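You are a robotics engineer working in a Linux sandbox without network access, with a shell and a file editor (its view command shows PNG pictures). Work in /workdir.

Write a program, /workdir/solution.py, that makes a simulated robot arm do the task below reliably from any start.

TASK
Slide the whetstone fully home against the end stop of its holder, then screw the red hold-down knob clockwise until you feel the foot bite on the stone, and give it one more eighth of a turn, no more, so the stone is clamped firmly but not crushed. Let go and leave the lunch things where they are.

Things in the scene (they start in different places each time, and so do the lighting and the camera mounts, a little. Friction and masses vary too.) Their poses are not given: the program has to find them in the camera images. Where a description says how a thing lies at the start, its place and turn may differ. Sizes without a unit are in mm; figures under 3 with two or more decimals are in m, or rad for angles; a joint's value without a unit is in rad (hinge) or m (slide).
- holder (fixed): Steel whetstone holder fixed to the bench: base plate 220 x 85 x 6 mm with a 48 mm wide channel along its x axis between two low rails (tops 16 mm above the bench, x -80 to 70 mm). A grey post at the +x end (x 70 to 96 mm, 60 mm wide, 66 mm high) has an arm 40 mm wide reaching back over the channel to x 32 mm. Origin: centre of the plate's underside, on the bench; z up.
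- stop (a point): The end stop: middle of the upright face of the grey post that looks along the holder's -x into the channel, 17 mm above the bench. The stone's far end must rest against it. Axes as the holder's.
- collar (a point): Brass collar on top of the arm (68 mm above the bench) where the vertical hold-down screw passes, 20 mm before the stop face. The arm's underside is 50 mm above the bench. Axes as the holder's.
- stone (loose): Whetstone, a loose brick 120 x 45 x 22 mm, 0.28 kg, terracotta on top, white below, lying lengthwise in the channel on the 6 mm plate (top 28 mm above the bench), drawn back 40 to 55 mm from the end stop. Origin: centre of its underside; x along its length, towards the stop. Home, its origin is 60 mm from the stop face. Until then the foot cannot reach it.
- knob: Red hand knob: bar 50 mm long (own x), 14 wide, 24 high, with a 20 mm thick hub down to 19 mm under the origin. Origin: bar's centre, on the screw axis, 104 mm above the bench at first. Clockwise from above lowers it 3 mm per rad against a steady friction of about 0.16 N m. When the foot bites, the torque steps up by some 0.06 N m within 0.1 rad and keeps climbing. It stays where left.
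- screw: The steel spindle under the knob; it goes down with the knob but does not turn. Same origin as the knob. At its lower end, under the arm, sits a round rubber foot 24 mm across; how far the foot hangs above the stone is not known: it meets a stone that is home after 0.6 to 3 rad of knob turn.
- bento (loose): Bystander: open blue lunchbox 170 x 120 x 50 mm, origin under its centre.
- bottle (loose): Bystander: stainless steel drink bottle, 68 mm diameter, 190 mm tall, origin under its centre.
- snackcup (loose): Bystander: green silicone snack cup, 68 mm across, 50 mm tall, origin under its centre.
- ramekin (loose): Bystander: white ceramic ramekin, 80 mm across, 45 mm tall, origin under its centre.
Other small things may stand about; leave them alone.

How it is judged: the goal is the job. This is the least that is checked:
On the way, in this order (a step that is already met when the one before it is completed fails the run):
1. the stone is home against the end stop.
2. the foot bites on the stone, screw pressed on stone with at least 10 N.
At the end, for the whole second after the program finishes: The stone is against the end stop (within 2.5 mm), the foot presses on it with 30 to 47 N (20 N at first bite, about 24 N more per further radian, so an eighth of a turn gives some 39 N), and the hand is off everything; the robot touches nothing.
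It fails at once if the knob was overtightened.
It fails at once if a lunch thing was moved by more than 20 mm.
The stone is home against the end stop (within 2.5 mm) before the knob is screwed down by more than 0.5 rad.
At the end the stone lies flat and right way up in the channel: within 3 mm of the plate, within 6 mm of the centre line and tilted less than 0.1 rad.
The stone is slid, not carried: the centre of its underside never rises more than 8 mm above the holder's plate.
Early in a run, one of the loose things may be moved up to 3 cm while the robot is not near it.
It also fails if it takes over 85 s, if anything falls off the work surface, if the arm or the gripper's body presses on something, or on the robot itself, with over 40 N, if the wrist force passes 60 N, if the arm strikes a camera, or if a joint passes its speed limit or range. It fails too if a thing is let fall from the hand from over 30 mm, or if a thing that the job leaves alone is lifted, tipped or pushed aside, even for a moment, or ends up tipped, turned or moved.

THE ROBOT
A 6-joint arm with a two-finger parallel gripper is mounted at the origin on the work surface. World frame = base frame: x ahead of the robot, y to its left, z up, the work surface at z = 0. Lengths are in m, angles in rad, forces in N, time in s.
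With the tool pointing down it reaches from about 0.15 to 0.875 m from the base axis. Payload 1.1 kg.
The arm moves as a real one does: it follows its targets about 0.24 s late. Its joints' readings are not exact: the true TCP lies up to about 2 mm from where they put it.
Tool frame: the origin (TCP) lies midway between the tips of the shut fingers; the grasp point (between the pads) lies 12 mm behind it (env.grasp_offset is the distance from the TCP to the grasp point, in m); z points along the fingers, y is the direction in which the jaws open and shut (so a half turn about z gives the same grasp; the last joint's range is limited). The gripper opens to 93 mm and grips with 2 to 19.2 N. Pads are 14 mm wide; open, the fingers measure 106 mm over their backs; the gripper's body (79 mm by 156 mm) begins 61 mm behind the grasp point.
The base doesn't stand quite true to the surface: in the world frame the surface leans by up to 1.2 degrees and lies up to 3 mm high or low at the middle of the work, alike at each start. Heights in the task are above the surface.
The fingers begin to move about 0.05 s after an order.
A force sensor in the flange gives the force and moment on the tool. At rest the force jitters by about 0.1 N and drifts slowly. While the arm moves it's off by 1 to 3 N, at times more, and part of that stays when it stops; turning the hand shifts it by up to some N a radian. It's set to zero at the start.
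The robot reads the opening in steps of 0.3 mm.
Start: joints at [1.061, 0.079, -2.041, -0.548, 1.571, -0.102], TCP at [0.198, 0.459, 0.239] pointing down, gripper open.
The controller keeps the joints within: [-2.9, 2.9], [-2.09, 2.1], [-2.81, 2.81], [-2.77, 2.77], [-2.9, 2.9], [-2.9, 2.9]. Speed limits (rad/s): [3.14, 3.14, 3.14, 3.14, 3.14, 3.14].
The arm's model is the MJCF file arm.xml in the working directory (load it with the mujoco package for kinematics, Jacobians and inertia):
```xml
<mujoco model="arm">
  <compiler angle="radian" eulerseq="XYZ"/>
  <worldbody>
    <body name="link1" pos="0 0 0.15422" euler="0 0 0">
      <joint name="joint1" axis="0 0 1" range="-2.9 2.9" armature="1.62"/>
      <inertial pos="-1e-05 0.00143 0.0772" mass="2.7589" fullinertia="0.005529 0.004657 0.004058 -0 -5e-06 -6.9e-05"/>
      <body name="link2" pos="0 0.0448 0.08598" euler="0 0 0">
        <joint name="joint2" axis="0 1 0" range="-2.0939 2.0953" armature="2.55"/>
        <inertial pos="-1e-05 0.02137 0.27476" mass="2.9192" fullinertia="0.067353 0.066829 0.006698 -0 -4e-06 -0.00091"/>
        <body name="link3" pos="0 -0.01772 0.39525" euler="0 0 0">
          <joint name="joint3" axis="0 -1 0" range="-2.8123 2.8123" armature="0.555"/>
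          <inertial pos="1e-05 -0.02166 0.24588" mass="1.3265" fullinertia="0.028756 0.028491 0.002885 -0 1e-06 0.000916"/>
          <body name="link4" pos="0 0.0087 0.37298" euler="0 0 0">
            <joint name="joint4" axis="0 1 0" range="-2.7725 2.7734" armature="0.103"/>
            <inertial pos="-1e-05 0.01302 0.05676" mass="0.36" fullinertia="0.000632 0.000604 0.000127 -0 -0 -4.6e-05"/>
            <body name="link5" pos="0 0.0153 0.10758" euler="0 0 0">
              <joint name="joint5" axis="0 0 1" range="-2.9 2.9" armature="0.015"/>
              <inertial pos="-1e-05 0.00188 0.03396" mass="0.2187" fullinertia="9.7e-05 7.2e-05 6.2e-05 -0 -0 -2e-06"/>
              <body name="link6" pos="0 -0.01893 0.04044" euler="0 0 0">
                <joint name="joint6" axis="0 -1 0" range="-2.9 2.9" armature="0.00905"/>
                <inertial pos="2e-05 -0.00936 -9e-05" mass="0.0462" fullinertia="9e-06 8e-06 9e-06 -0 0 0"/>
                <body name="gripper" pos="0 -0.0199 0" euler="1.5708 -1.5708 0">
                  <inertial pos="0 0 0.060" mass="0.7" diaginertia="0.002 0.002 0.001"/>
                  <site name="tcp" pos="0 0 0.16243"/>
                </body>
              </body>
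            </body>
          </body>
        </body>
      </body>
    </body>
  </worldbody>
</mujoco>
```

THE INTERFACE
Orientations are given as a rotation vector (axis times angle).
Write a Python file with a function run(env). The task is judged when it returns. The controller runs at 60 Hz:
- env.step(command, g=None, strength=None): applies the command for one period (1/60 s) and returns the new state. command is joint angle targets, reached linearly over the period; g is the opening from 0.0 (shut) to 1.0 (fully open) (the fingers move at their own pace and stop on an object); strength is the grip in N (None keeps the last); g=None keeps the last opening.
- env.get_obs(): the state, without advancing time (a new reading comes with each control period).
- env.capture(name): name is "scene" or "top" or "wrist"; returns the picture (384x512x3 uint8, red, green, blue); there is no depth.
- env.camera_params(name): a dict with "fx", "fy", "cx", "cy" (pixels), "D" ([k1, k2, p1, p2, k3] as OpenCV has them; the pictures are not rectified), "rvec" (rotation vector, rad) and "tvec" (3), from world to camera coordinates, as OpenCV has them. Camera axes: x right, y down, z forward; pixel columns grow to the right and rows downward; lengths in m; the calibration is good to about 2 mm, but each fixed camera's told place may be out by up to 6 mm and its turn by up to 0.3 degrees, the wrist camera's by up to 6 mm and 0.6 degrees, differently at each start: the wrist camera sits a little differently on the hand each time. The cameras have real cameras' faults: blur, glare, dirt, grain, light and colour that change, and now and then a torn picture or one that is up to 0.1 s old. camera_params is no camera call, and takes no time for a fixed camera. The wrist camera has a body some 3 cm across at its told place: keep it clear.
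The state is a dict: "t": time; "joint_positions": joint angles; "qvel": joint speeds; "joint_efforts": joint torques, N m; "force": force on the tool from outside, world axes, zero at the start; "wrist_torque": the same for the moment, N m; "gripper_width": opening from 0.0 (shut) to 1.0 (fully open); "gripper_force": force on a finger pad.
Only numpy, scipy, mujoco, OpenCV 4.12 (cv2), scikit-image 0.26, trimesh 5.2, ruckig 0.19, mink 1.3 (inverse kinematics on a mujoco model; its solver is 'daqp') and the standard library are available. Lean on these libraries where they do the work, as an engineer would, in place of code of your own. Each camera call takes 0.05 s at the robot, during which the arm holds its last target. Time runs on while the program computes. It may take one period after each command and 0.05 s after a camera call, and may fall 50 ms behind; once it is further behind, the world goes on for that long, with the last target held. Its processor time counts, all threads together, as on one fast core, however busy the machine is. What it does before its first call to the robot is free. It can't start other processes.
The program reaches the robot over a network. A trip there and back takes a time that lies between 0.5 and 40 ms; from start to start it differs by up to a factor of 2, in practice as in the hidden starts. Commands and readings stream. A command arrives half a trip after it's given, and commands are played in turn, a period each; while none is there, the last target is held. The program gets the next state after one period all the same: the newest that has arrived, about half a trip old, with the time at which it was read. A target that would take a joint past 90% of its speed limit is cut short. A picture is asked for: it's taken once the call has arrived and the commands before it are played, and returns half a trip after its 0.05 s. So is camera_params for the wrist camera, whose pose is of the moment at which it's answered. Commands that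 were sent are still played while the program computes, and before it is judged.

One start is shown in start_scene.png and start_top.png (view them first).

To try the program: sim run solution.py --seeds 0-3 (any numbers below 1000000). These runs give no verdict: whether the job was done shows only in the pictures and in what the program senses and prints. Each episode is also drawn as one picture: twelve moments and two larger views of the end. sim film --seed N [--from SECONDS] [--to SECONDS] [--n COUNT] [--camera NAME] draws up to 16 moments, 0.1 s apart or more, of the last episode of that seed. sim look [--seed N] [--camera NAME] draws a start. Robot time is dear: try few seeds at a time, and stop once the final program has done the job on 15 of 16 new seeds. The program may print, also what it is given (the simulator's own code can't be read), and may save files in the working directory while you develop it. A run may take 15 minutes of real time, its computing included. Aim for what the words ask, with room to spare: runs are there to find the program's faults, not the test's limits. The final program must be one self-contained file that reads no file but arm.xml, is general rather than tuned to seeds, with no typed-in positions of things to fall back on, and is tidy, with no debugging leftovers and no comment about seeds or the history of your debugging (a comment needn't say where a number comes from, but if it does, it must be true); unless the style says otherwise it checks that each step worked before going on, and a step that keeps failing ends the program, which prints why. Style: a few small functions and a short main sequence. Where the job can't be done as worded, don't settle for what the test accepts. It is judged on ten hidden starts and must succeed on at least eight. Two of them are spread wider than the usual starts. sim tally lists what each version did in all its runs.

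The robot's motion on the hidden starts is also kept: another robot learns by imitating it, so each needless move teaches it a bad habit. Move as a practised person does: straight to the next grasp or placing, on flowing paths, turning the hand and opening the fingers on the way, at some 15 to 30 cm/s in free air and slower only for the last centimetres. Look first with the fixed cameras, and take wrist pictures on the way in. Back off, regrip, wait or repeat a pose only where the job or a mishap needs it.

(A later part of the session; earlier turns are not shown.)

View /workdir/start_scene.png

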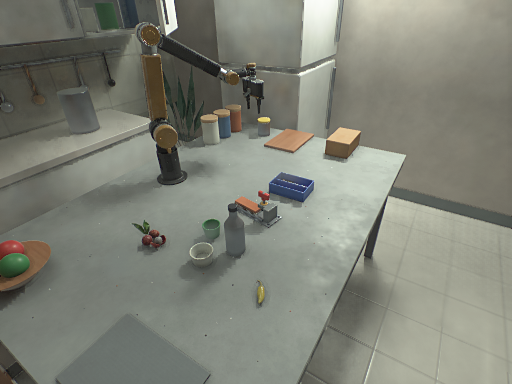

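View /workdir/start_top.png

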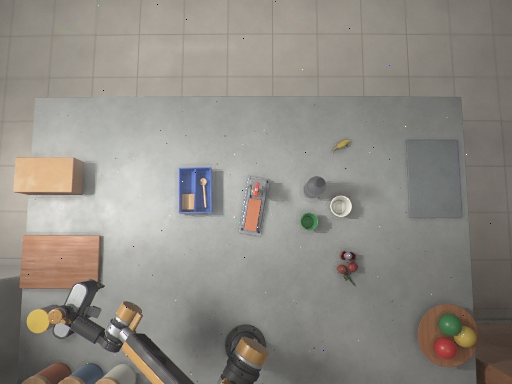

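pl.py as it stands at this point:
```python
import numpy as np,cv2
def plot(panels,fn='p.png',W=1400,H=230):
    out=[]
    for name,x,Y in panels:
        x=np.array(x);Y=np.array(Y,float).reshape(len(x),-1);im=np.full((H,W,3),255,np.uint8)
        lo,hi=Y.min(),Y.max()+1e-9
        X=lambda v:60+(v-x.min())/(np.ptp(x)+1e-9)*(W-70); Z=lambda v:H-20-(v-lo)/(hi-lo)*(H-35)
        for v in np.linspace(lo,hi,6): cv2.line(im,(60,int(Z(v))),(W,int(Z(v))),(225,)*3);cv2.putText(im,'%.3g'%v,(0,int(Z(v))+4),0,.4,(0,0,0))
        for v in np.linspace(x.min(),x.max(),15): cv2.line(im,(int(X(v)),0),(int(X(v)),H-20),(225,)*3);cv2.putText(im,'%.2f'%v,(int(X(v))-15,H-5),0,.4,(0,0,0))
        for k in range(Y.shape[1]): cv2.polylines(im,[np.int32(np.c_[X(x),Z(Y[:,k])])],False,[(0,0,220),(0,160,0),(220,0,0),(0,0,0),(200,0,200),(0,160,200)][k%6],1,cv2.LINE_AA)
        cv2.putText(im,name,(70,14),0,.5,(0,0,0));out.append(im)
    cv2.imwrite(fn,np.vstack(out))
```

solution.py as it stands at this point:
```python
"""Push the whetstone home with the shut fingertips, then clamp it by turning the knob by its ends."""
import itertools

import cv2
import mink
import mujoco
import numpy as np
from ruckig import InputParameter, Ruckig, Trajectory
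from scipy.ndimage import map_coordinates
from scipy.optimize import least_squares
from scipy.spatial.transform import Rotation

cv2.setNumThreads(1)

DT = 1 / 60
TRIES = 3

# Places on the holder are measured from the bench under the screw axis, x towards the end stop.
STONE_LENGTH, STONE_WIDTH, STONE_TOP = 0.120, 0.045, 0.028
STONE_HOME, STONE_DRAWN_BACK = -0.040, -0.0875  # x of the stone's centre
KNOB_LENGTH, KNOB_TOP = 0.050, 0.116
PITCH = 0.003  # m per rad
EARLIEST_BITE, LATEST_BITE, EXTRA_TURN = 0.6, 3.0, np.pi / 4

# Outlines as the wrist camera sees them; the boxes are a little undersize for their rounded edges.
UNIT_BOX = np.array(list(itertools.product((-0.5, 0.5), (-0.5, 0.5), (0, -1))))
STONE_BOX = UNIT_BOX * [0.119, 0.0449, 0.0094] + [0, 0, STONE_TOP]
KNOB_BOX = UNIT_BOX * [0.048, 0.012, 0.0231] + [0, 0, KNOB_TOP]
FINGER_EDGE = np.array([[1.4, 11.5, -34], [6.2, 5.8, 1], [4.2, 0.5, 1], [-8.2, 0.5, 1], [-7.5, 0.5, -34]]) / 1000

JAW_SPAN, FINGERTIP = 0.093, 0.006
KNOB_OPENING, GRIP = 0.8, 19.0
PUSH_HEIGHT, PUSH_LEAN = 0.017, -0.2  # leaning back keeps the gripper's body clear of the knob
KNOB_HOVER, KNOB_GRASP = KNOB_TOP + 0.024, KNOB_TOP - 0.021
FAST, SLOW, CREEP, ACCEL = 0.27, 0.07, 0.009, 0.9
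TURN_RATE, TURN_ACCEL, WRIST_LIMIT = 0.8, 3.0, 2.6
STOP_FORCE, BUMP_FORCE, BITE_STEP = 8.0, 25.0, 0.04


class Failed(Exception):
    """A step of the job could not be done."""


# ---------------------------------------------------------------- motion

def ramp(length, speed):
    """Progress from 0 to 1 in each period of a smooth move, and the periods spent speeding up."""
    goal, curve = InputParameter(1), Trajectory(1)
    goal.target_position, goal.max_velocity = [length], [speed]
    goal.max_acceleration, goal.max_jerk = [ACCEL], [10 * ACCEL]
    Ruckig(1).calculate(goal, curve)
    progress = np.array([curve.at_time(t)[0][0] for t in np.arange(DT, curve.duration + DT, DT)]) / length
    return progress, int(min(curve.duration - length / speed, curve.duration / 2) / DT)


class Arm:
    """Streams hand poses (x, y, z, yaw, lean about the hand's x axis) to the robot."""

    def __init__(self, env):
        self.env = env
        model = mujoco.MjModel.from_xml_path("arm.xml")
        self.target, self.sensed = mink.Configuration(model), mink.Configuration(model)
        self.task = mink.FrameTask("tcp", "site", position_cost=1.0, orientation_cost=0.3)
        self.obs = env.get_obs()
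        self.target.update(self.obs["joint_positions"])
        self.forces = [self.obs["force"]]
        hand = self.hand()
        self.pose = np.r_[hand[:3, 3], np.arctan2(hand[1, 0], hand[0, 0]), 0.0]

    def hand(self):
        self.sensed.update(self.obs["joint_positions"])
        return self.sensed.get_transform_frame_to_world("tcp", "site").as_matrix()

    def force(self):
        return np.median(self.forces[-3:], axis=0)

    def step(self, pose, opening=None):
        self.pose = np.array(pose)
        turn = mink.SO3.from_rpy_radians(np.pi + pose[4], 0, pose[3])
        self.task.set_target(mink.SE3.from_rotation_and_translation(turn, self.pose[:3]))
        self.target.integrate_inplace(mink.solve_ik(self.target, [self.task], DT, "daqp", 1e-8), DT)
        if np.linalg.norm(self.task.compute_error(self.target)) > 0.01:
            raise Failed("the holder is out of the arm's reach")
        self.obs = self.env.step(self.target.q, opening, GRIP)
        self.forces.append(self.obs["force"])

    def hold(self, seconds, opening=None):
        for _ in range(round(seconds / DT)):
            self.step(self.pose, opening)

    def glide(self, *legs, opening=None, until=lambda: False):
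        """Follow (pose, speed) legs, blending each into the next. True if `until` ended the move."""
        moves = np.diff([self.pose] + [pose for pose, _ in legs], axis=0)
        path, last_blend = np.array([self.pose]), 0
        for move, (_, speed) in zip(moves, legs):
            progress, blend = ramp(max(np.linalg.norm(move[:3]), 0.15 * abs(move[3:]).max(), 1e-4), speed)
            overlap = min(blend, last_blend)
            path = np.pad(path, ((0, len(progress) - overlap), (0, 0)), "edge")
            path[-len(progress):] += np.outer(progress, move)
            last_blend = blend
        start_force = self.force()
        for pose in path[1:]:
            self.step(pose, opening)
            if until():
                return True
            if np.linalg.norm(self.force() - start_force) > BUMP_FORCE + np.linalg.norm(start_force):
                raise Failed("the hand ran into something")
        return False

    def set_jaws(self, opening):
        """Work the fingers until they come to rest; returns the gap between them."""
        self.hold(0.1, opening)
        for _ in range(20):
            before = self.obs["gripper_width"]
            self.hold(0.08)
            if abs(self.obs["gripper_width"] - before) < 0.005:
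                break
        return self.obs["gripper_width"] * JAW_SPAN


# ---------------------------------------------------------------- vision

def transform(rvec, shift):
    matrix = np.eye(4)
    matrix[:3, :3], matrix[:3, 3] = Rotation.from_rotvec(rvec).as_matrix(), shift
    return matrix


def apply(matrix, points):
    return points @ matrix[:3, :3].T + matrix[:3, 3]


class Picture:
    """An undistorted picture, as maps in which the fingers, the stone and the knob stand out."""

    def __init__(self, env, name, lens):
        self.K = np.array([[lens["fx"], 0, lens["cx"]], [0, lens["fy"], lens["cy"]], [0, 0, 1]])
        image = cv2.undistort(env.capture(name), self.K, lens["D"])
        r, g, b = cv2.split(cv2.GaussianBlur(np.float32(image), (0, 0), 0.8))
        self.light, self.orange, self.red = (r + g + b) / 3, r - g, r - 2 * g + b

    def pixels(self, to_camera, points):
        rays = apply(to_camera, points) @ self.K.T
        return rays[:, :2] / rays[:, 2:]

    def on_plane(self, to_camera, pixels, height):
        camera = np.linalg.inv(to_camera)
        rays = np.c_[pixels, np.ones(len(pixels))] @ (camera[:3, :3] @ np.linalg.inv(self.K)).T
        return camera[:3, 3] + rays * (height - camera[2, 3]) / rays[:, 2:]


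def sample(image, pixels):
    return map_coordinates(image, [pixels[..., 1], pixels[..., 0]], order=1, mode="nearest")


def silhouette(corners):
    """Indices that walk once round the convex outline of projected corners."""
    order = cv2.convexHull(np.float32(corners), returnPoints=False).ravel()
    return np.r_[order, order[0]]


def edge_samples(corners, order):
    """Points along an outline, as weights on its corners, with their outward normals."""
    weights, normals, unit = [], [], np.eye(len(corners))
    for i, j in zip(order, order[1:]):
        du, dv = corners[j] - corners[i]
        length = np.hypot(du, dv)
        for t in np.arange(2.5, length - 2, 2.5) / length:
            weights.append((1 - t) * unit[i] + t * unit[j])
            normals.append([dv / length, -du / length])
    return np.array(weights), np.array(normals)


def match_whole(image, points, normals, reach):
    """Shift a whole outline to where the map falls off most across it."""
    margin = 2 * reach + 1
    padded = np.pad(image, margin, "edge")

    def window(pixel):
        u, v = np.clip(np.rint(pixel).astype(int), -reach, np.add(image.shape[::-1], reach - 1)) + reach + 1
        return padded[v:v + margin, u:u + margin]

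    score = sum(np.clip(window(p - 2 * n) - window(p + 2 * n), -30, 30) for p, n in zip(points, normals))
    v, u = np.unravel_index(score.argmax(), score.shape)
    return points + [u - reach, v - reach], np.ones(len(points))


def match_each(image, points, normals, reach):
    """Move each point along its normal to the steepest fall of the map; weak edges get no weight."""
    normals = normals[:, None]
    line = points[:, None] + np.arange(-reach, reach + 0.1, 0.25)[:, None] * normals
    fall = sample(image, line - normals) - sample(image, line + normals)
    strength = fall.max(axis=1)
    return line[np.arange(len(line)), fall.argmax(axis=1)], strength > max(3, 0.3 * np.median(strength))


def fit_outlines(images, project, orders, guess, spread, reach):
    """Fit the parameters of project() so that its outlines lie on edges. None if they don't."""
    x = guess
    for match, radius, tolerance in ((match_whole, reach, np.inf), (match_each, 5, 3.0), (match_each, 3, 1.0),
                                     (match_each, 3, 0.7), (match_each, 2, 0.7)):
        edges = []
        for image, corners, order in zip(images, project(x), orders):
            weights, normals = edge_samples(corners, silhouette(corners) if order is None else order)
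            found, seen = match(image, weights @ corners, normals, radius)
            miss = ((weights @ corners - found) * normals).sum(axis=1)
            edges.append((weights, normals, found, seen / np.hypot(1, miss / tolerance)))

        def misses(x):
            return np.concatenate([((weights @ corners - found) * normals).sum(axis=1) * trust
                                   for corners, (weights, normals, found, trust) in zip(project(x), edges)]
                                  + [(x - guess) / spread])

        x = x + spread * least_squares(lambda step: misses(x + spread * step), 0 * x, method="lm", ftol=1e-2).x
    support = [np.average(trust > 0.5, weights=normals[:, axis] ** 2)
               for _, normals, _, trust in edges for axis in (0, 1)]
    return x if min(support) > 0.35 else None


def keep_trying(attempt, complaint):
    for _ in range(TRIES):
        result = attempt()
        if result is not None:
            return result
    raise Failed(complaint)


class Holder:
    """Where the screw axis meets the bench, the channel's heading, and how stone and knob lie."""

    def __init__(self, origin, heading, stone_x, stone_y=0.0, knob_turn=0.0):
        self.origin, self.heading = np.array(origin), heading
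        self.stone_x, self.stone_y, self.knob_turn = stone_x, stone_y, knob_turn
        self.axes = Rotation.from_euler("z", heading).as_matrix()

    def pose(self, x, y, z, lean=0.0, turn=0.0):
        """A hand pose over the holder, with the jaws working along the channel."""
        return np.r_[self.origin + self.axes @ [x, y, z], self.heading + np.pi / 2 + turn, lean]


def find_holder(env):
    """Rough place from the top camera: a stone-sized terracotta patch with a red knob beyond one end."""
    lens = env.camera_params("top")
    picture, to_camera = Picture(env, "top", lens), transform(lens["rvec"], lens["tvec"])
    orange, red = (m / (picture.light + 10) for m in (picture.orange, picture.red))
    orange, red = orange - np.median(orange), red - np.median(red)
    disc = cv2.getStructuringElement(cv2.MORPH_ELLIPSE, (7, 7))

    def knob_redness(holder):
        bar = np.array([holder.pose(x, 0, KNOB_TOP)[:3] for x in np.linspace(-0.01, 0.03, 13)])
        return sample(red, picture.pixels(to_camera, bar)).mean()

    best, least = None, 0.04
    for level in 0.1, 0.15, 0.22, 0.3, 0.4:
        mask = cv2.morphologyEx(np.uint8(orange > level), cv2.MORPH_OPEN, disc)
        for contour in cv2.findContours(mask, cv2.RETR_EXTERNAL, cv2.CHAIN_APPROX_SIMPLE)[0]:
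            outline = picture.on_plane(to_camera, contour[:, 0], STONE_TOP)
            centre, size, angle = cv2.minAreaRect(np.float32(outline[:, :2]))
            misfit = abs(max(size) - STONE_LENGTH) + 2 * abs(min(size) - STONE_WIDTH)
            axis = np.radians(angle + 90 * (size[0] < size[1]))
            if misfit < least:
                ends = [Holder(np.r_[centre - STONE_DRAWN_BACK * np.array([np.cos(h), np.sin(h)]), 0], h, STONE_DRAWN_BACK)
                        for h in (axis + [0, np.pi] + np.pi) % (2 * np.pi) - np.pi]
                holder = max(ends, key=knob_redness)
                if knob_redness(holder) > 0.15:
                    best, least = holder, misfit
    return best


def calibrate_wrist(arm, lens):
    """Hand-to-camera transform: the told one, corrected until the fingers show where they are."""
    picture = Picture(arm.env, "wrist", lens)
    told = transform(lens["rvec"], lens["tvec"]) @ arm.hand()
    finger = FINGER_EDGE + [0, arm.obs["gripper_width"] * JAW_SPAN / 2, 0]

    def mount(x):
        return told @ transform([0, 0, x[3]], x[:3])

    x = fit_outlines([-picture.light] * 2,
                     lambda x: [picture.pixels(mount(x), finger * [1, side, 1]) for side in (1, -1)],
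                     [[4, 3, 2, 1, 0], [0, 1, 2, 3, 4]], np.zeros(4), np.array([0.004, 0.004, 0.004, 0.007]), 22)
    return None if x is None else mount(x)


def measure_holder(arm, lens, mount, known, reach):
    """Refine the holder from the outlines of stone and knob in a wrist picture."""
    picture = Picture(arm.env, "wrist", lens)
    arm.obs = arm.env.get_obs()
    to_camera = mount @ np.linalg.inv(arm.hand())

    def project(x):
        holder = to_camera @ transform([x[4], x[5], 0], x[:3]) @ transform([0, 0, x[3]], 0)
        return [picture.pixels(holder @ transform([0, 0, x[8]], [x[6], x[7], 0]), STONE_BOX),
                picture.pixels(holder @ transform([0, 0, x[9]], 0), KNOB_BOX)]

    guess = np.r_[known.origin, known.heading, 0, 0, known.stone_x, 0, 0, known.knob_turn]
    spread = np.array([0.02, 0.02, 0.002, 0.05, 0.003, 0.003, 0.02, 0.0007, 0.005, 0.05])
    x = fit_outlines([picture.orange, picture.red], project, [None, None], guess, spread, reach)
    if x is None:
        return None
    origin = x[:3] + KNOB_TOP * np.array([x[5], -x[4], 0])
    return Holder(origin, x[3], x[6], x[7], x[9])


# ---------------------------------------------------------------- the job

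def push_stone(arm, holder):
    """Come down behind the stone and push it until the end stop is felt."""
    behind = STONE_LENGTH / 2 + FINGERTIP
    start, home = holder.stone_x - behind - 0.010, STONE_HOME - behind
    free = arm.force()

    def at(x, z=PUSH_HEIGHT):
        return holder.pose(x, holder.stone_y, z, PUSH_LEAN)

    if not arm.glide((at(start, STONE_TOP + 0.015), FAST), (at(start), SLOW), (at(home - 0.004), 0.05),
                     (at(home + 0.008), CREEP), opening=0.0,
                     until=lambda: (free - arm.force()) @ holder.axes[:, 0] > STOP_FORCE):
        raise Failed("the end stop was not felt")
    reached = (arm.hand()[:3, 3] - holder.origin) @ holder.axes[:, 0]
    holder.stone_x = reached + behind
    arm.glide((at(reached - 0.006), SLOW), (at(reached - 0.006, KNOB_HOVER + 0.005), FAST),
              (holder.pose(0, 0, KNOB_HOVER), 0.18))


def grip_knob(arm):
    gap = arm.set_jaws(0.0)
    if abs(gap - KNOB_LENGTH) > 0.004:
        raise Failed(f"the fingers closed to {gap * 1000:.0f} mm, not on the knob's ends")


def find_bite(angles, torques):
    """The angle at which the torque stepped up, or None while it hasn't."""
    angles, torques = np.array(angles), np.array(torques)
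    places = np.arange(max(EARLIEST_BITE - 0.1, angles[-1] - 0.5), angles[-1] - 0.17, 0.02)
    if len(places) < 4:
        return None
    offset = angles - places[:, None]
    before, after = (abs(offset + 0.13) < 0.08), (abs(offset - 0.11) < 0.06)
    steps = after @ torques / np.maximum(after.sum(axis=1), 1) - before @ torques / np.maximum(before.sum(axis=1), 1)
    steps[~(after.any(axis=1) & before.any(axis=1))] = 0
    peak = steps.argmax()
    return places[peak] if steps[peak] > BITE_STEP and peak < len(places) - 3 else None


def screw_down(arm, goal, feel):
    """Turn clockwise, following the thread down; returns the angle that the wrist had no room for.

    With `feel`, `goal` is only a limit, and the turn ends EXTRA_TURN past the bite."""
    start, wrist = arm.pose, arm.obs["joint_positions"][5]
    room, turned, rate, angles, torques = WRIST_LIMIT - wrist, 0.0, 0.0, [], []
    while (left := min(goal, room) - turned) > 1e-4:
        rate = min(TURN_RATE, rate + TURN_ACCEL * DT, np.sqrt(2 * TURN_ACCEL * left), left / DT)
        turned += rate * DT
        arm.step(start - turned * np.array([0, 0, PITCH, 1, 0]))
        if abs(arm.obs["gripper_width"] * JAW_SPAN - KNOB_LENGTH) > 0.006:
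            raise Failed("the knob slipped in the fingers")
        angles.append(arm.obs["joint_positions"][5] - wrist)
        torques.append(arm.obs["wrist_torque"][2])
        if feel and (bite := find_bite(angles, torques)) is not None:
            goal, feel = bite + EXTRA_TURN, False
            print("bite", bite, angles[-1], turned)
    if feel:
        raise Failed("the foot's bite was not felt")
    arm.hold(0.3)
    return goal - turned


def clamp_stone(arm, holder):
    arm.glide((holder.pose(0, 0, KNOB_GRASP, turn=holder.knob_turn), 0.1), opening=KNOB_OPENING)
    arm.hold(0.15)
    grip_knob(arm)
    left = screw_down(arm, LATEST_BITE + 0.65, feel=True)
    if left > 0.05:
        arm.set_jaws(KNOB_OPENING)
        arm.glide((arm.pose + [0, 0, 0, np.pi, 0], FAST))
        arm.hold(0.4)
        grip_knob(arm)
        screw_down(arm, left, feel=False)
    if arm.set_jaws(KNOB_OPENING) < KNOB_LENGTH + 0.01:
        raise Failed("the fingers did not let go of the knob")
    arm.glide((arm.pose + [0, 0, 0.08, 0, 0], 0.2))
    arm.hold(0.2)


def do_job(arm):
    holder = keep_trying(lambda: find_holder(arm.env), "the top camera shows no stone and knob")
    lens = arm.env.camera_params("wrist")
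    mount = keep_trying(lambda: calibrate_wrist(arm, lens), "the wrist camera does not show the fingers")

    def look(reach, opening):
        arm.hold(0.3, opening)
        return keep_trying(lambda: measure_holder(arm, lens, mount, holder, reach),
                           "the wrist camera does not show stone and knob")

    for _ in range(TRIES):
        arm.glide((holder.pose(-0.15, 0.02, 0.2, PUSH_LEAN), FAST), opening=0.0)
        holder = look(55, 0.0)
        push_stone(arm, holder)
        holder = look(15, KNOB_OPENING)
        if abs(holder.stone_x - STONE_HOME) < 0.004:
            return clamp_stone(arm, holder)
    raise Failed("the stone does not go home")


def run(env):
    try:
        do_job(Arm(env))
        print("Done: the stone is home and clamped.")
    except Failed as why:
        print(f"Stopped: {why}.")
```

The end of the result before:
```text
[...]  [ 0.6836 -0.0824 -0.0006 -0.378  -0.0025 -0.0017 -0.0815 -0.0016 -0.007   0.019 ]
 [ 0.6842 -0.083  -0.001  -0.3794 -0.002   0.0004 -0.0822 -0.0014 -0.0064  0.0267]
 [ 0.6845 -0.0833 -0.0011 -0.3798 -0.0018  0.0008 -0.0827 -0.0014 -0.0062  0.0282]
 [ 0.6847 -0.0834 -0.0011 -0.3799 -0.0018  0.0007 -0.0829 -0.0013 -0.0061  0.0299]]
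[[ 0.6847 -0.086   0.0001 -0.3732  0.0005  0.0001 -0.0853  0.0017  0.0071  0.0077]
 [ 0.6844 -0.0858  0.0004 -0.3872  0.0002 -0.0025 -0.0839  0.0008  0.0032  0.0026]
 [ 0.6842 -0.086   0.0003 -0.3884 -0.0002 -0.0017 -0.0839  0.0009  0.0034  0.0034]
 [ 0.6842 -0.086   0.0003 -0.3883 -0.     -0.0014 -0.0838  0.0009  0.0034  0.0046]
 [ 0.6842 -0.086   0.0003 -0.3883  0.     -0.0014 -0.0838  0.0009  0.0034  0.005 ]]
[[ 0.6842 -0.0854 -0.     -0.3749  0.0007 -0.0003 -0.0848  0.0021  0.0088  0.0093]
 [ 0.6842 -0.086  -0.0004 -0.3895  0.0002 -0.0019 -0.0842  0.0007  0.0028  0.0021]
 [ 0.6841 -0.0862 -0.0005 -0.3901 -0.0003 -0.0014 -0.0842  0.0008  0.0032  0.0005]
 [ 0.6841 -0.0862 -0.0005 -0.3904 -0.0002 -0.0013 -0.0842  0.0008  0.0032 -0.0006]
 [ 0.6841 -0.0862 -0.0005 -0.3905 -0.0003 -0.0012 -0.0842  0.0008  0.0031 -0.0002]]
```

```bash
cd /workdir; cat > tail.py <<'E'

import pickle
class Spy:
    def __init__(s,env): s.e=env;s.L=[];s.C=[];s.P={};s.arm=None
    def get_obs(s): return s.e.get_obs()
    def step(s,q,g=None,st=None):
        o=s.e.step(q,g,st);s.L.append(dict(o,cmd=s.arm.pose.copy(),qc=np.array(q),g=g));return o
    def capture(s,n):
        i=s.e.capture(n);s.C.append((n,i,s.e.get_obs()));return i
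    def camera_params(s,n):
        s.P[n]=s.e.camera_params(n);return s.P[n]
_m=measure_holder
def measure_holder(arm,*a):
    h=_m(arm,*a);arm.env.H=h or getattr(arm.env,'H',None)
    print('  look t=%.1f'%arm.obs['t'],h and np.round(np.r_[h.origin,h.heading,h.stone_x,h.stone_y,h.knob_turn]*1000,1));return h
_p=push_stone
def push_stone(arm,h):
    _p(arm,h);print('  touch stone_x %.1f'%(h.stone_x*1000))
def run(env):
    np.set_printoptions(suppress=True,linewidth=200)
    e=Spy(env);e.arm=Arm(e)
    try: do_job(e.arm);print('Done')
    except Failed as w: print('Stopped',w)
    e.capture('wrist')
    k='%d'%(abs(e.P['top']['tvec'][0])*1e6);print(k)
    pickle.dump((e.L,e.C,e.P),open(f'd/r{k}.pkl','wb'))
E
cat > an.py <<'E'
import sys,pickle,numpy as np,mujoco
from pl import plot
L,C,P=pickle.load(open(f'd/r{sys.argv[1]}.pkl','rb'))
if len(sys.argv)>2: L=[l for l in L if float(sys.argv[2])<l['t']<float(sys.argv[3])]
m=mujoco.MjModel.from_xml_path('arm.xml');D=mujoco.MjData(m)
def fk(q):
    D.qpos[:]=q;mujoco.mj_kinematics(m,D);return D.site_xpos[0].copy()
G=lambda k:np.array([l[k] for l in L]);t=G('t');p=np.array([fk(q) for q in G('joint_positions')])
v=np.linalg.norm(p[4:]-p[:-4],axis=1)/(t[4:]-t[:-4]+1e-9)
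plot([('F',t,G('force')),('Mz, -eff6',t,np.c_[G('wrist_torque')[:,2],G('joint_efforts')[:,5]]),('err mm',t,np.clip(1000*(p-G('cmd')[:,:3]),-5,5)),('speed,z',t[2:-2],np.c_[v,p[2:-2,2]]),('q6',t,np.c_[G('joint_positions')[:,5],G('qc')[:,5]]),('w, gf/20',t,np.c_[G('gripper_width'),G('gripper_force')/20])])
E
cat solution.py tail.py > dev.py; sim run dev.py --seeds 0
```

```text
seed 0: ran (15.92 s)
  peaks (forces smoothed over 0.04 s; joint_speed as a share of its limit): {'wrist_N': 21.87, 'joint_speed': 0.26}
  printed:
      look t=3.2 [ 682.8  -86.9   -1.1 -390.   -82.3    0.6   -5.2]
      touch stone_x -38.5
      look t=8.6 [ 684.3  -86.4   -0.7 -391.2  -40.9    0.2    5.8]
    bite 1.542533860274712 1.8025338602747119 2.0066666666666717
    Done
    41663
seed 0 drawn, picture: /workdir/pics/film_3_0.png
1 run
```

```bash
cd /workdir; python an.py 41663
```

View /workdir/p.png

View /workdir/pics/film_3_0.png

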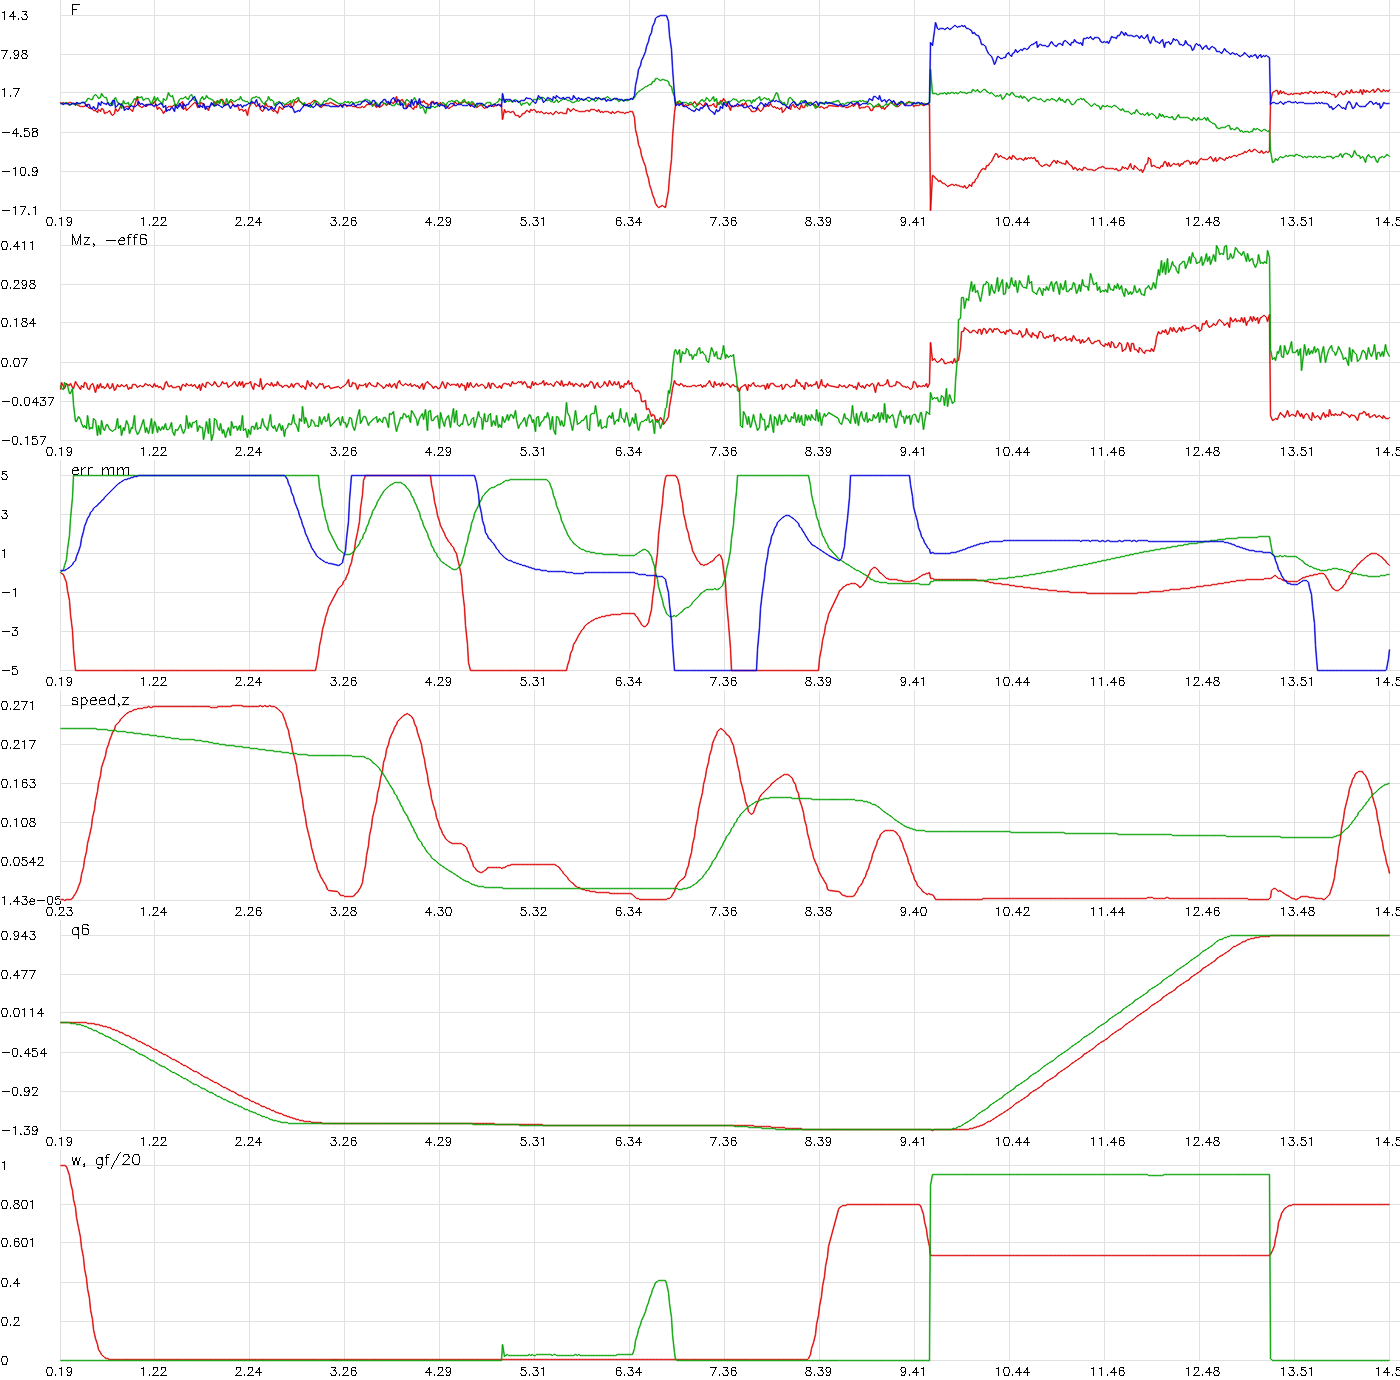

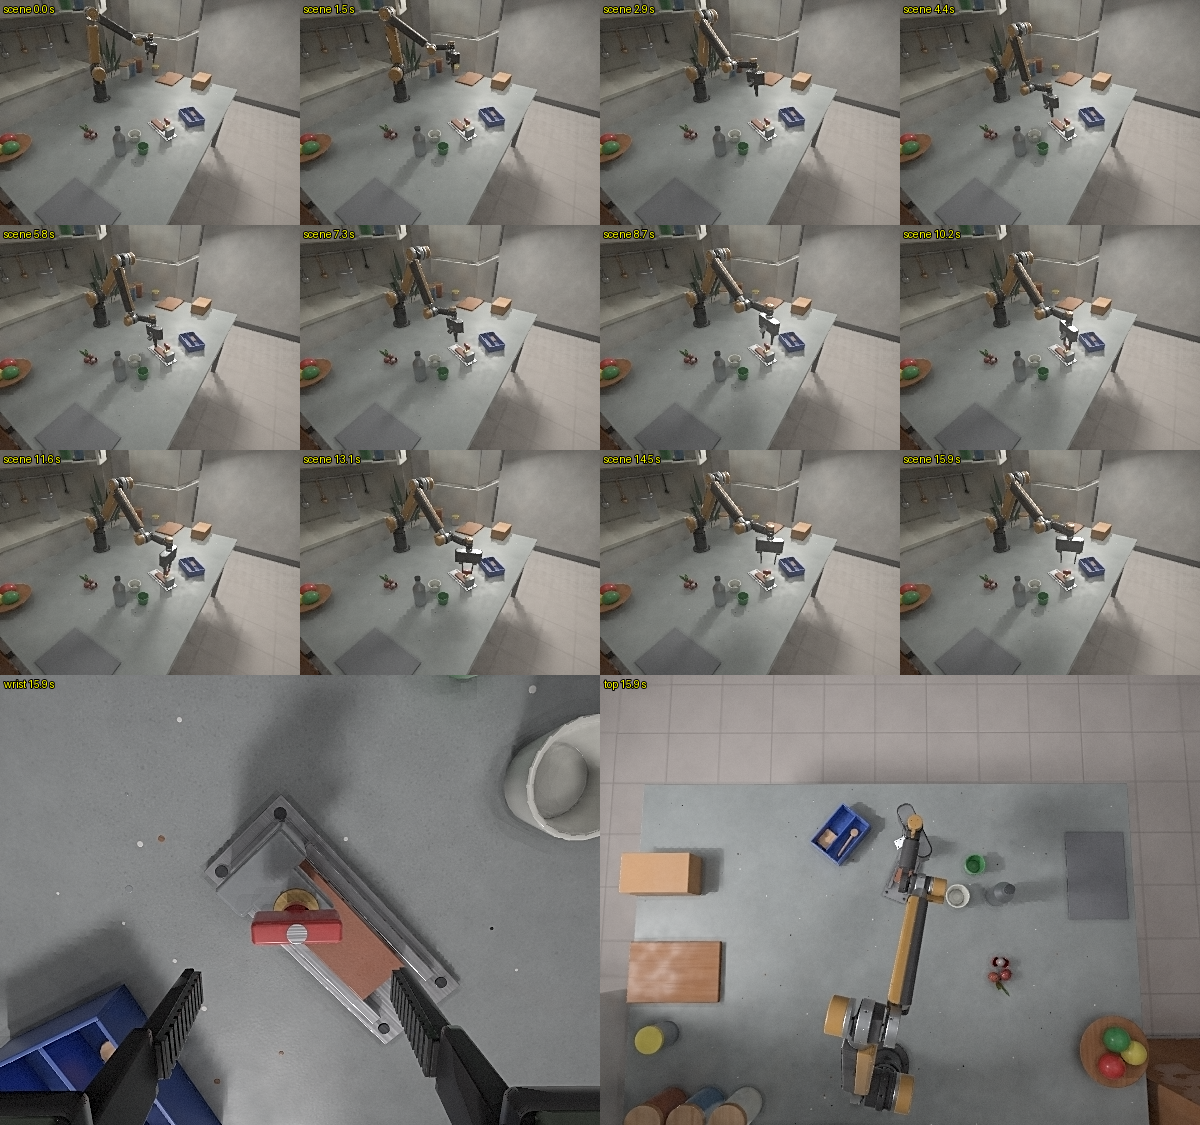

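```bash
cd /workdir; python - <<'E'
s=open('solution.py').read()
def sub(a,b,new):
    global s
    i=s.index(a);j=s.index(b,i);s=s[:i]+new+s[j:]
sub('    def glide(','    def set_jaws','''    def glide(self, *legs, until=lambda: False):
        """Follow (pose, speed, opening) legs, blending each into the next. True if `until` ended the move."""
        moves = np.diff([self.pose] + [leg[0] for leg in legs], axis=0)
        path, openings, last_blend = np.array([self.pose]), np.zeros(1), 0
        for move, (_, speed, opening) in zip(moves, legs):
            progress, blend = ramp(max(np.linalg.norm(move[:3]), 0.15 * abs(move[3:]).max(), 1e-4), speed)
            added = len(progress) - min(blend, last_blend)
            path, openings = np.pad(path, ((0, added), (0, 0)), "edge"), np.pad(openings, (0, added))
            path[-len(progress):] += np.outer(progress, move)
            openings[-len(progress):] = opening
            last_blend = blend
        limit = BUMP_FORCE + np.linalg.norm(self.force())
        for pose, opening in zip(path[1:], openings[1:]):
            self.step(pose, opening)
            if until():
                return True
            if np.linalg.norm(self.force()) > limit:
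                raise Failed("the hand ran into something")
        return False

''')
sub('    if not arm.glide((at(start','def run(env)','''    if not arm.glide((at(start, STONE_TOP + 0.015), FAST, SHUT), (at(start), SLOW, SHUT),
                     (at(home - 0.003), SLIDE, SHUT), (at(home + 0.008), CREEP, SHUT),
                     until=lambda: (free - arm.force()) @ holder.axes[:, 0] > STOP_FORCE):
        raise Failed("the end stop was not felt")
    reached = (arm.hand()[:3, 3] - holder.origin) @ holder.axes[:, 0]
    holder.stone_x = reached + behind
    arm.glide((at(reached - 0.006), SLOW, SHUT), (at(reached - 0.006, KNOB_HOVER + 0.005), FAST, SHUT),
              (holder.pose(0, 0, KNOB_HOVER), MEDIUM, OPEN))


def find_bite(angles, torques):
    """The angle at which the torque stepped up from its slow drift, or None while it hasn't."""
    recent = angles > max(0.15, angles[-1] - 0.7)
    angles, torques = angles[recent], torques[recent]
    if len(angles) < 20:
        return None
    places = np.arange(max(EARLIEST_BITE - 0.15, angles[0] + 0.2), angles[-1] - 0.12, 0.015)
    if len(places) < 5:
        return None
    drift = np.c_[np.ones(len(angles)), angles]
    shapes = np.clip((angles[:, None] - places) / 0.08 + 0.5, 0, 1)
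    shapes -= drift @ np.linalg.lstsq(drift, shapes, rcond=None)[0]
    sizes = np.linalg.norm(shapes, axis=0)
    steps = torques @ shapes / sizes ** 2
    best = np.argmax(steps * sizes)
    return places[best] if steps[best] > BITE_STEP and best < len(places) - 4 else None


def screw_down(arm, goal=None):
    """Grip the knob and turn it clockwise by `goal`, or else to EXTRA_TURN past the bite, and let go.

    The hand follows the thread down and yields to side loads. Returns the angle the wrist had no room for."""
    free, gap = arm.force(), arm.set_jaws(SHUT)
    if abs(gap - KNOB_LENGTH) > 0.004:
        raise Failed(f"the fingers closed to {gap * 1000:.0f} mm, not on the knob's ends")
    wrist = arm.obs["joint_positions"][5]
    room, turned, rate, felt = WRIST_LIMIT - wrist, 0.0, 0.0, []
    while (left := min(goal or LATEST_BITE + 0.65, room) - turned) > 1e-4:
        rate = min(TURN_RATE, rate + TURN_ACCEL * DT, np.sqrt(2 * TURN_ACCEL * left), left / DT)
        turned += rate * DT
        load = arm.force() - free
        arm.step(arm.pose + DT * (np.r_[GIVE * load, 0, 0] - rate * np.array([0, 0, PITCH, 1, 0])))
        if abs(arm.obs["gripper_width"] * JAW_SPAN - KNOB_LENGTH) > 0.006:
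            raise Failed("the knob slipped in the fingers")
        if goal is None:
            # Leaning on the knob helps it round the thread, so that share is added back.
            felt.append([arm.obs["joint_positions"][5] - wrist, arm.obs["wrist_torque"][2] + PITCH * load[2]])
            if (bite := find_bite(*np.transpose(felt))) is not None:
                goal = bite + EXTRA_TURN
                print("bite", bite, felt[-1][0], turned)
    arm.hold(0.3)
    if arm.set_jaws(OPEN) < KNOB_LENGTH + 0.01:
        raise Failed("the fingers did not let go of the knob")
    if goal is None:
        raise Failed("the foot's bite was not felt")
    return goal - turned


def clamp_stone(arm, holder):
    arm.glide((holder.pose(0, 0, KNOB_GRASP, turn=holder.knob_turn), SLOW + 0.03, OPEN))
    arm.hold(0.2)
    left = screw_down(arm)
    if left > 0.05:  # the wrist ran out of travel: take the bar again half a turn back
        arm.glide((arm.pose + [0, 0, 0, np.pi, 0], FAST, OPEN))
        arm.hold(0.5)
        screw_down(arm, left)
    arm.glide((arm.pose + [0, 0, 0.08, 0, 0], MEDIUM, OPEN))
    arm.hold(0.2)


def do_job(arm):
    holder = keep_trying(lambda: find_holder(arm.env), "the top camera shows no stone and knob")
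    lens = arm.env.camera_params("wrist")
    mount = keep_trying(lambda: calibrate_wrist(arm, lens), "the wrist camera does not show the fingers")

    def look(known, reach):
        arm.hold(0.3)
        return keep_trying(lambda: measure_holder(arm, lens, mount, known, reach),
                           "the wrist camera does not show stone and knob")

    for _ in range(TRIES):
        arm.glide((holder.pose(-0.15, 0.02, 0.2, PUSH_LEAN), FAST, SHUT))
        holder = look(holder, reach=55)
        push_stone(arm, holder)
        holder = look(holder, reach=15)
        if abs(holder.stone_x - STONE_HOME) < 0.004:
            return clamp_stone(arm, holder)
    raise Failed("the stone does not go home")


''')
s=s.replace('KNOB_OPENING, GRIP = 0.8, 19.0','SHUT, OPEN, GRIP = 0.0, 0.8, 19.0')
s=s.replace('FAST, SLOW, CREEP, ACCEL = 0.27, 0.07, 0.009, 0.9','FAST, MEDIUM, SLOW, SLIDE, CREEP, ACCEL = 0.27, 0.18, 0.09, 0.05, 0.008, 0.9').replace('SLOW + 0.03','SLOW')
s=s.replace('8.0, 25.0, 0.04\n','7.0, 25.0, 0.028\nGIVE = 0.00015  # m/s per N on the gripped knob\n')
open('solution.py','w').write(s)
E
cat > an2.py <<'E'
import sys,pickle,numpy as np,mujoco
from pl import plot
np.set_printoptions(precision=3,suppress=True,linewidth=200)
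m=mujoco.MjModel.from_xml_path('arm.xml');D=mujoco.MjData(m)
def fk(q):
    D.qpos[:]=q;mujoco.mj_kinematics(m,D);return D.site_xpos[0].copy()
pan=[];pan2=[]
for k in sys.argv[1:]:
    A,C,P=pickle.load(open(f'd/r{k}.pkl','rb'))
    L=[l for l in A if l['gripper_force']>12 and l['gripper_width']>.4]
    G=lambda k:np.array([l[k] for l in L]);th=G('joint_positions')[:,5];th-=th[0];p=np.array([fk(q) for q in G('joint_positions')])
    Fz=G('force')[:,2];M=G('wrist_torque')[:,2]+.003*Fz;e=G('joint_efforts')[:,5]+.003*Fz-.15;ok=th>.03
    pan.append((k,th[ok],np.c_[M,e][ok]));pan2.append((k,G('t'),G('force')))
    yaw=G('cmd')[0,3]-th;c,s=np.cos(yaw),np.sin(yaw);o=np.ones_like(c)
    X=np.r_[np.c_[o,0*o,c,-s],np.c_[0*o,o,s,c]];r=np.linalg.lstsq(X,np.r_[p[:,0],p[:,1]],rcond=None)[0]
    print(k,'ecc(tool x, -tool y)',r[2:]*1000,'axis-cmd',(r[:2]-G('cmd')[0,:2])*1000,'turn',th[-1],'gap',G('gripper_width')[[0,-1]]*93,'q6',G('joint_positions')[[0,-1],5])
plot(pan,'p.png',W=900,H=200);plot(pan2,'p2.png',W=700,H=200)
import cv2;cv2.imwrite('p.png',np.hstack([cv2.imread('p.png'),cv2.imread('p2.png')]))
E
cat solution.py tail.py > dev.py; sim run dev.py --seeds 1-3 | tee o.txt; python an2.py 41663 $(grep -E '^ +[0-9]+$' o.txt)
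```

View /workdir/p.png

```text
seed 1: ran (9.63 s)
  peaks (forces smoothed over 0.04 s; joint_speed as a share of its limit): {'wrist_N': 18.39, 'joint_speed': 0.38}
  printed:
      look t=2.8 [578.8  44.4  -3.5 371.8 -90.7  -0.4 -13.2]
      touch stone_x -40.3
      look t=8.1 None
      look t=8.2 None
      look t=8.2 None
    Stopped the wrist camera does not show stone and knob
    19226
seed 2: ran (17.58 s)
  peaks (forces smoothed over 0.04 s; joint_speed as a share of its limit): {'wrist_N': 20.06, 'joint_speed': 0.26}
  printed:
      look t=3.3 [ 660.7 -144.2   -0.2 -329.8  -84.8   -0.    -0.6]
      touch stone_x -39.7
      look t=8.5 [ 660.5 -144.7   -1.7 -326.   -39.5    0.5    4.1]
    bite 2.788780908795303 2.981910283671568 3.1933333333333263
    Done
    53272
seed 3: ran (16.1 s)
  peaks (forces smoothed over 0.04 s; joint_speed as a share of its limit): {'wrist_N': 16.78, 'joint_speed': 0.45}
  printed:
      look t=2.9 [533.3 -15.1  -2.7  60.  -92.9  -0.5  -2.4]
      touch stone_x -38.6
      look t=8.4 [534.  -14.2  -2.4  63.2 -40.6   0.3   5.1]
    bite 1.715425222310255 1.9080437755209592 2.1266666666666705
    Done
    32010
seed 1 drawn, picture: /workdir/pics/film_6_1.png
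seed 2 drawn, picture: /workdir/pics/film_6_2.png
seed 3 drawn, picture: /workdir/pics/film_6_3.png
3 run
41663 ecc(tool x, -tool y) [-1.238  0.065] axis-cmd [0.164 0.689] turn 2.315779605645658 gap [49.864 49.864] q6 [-1.385  0.93 ]
Traceback (most recent call last):
  File "/workdir/an2.py", line 11, in <module>
    G=lambda k:np.array([l[k] for l in L]);th=G('joint_positions')[:,5];th-=th[0];p=np.array([fk(q) for q in G('joint_positions')])
                                              ~~~~~~~~~~~~~~~~~~~~^^^^^
IndexError: too many indices for array: array is 1-dimensional, but 2 were indexed
```

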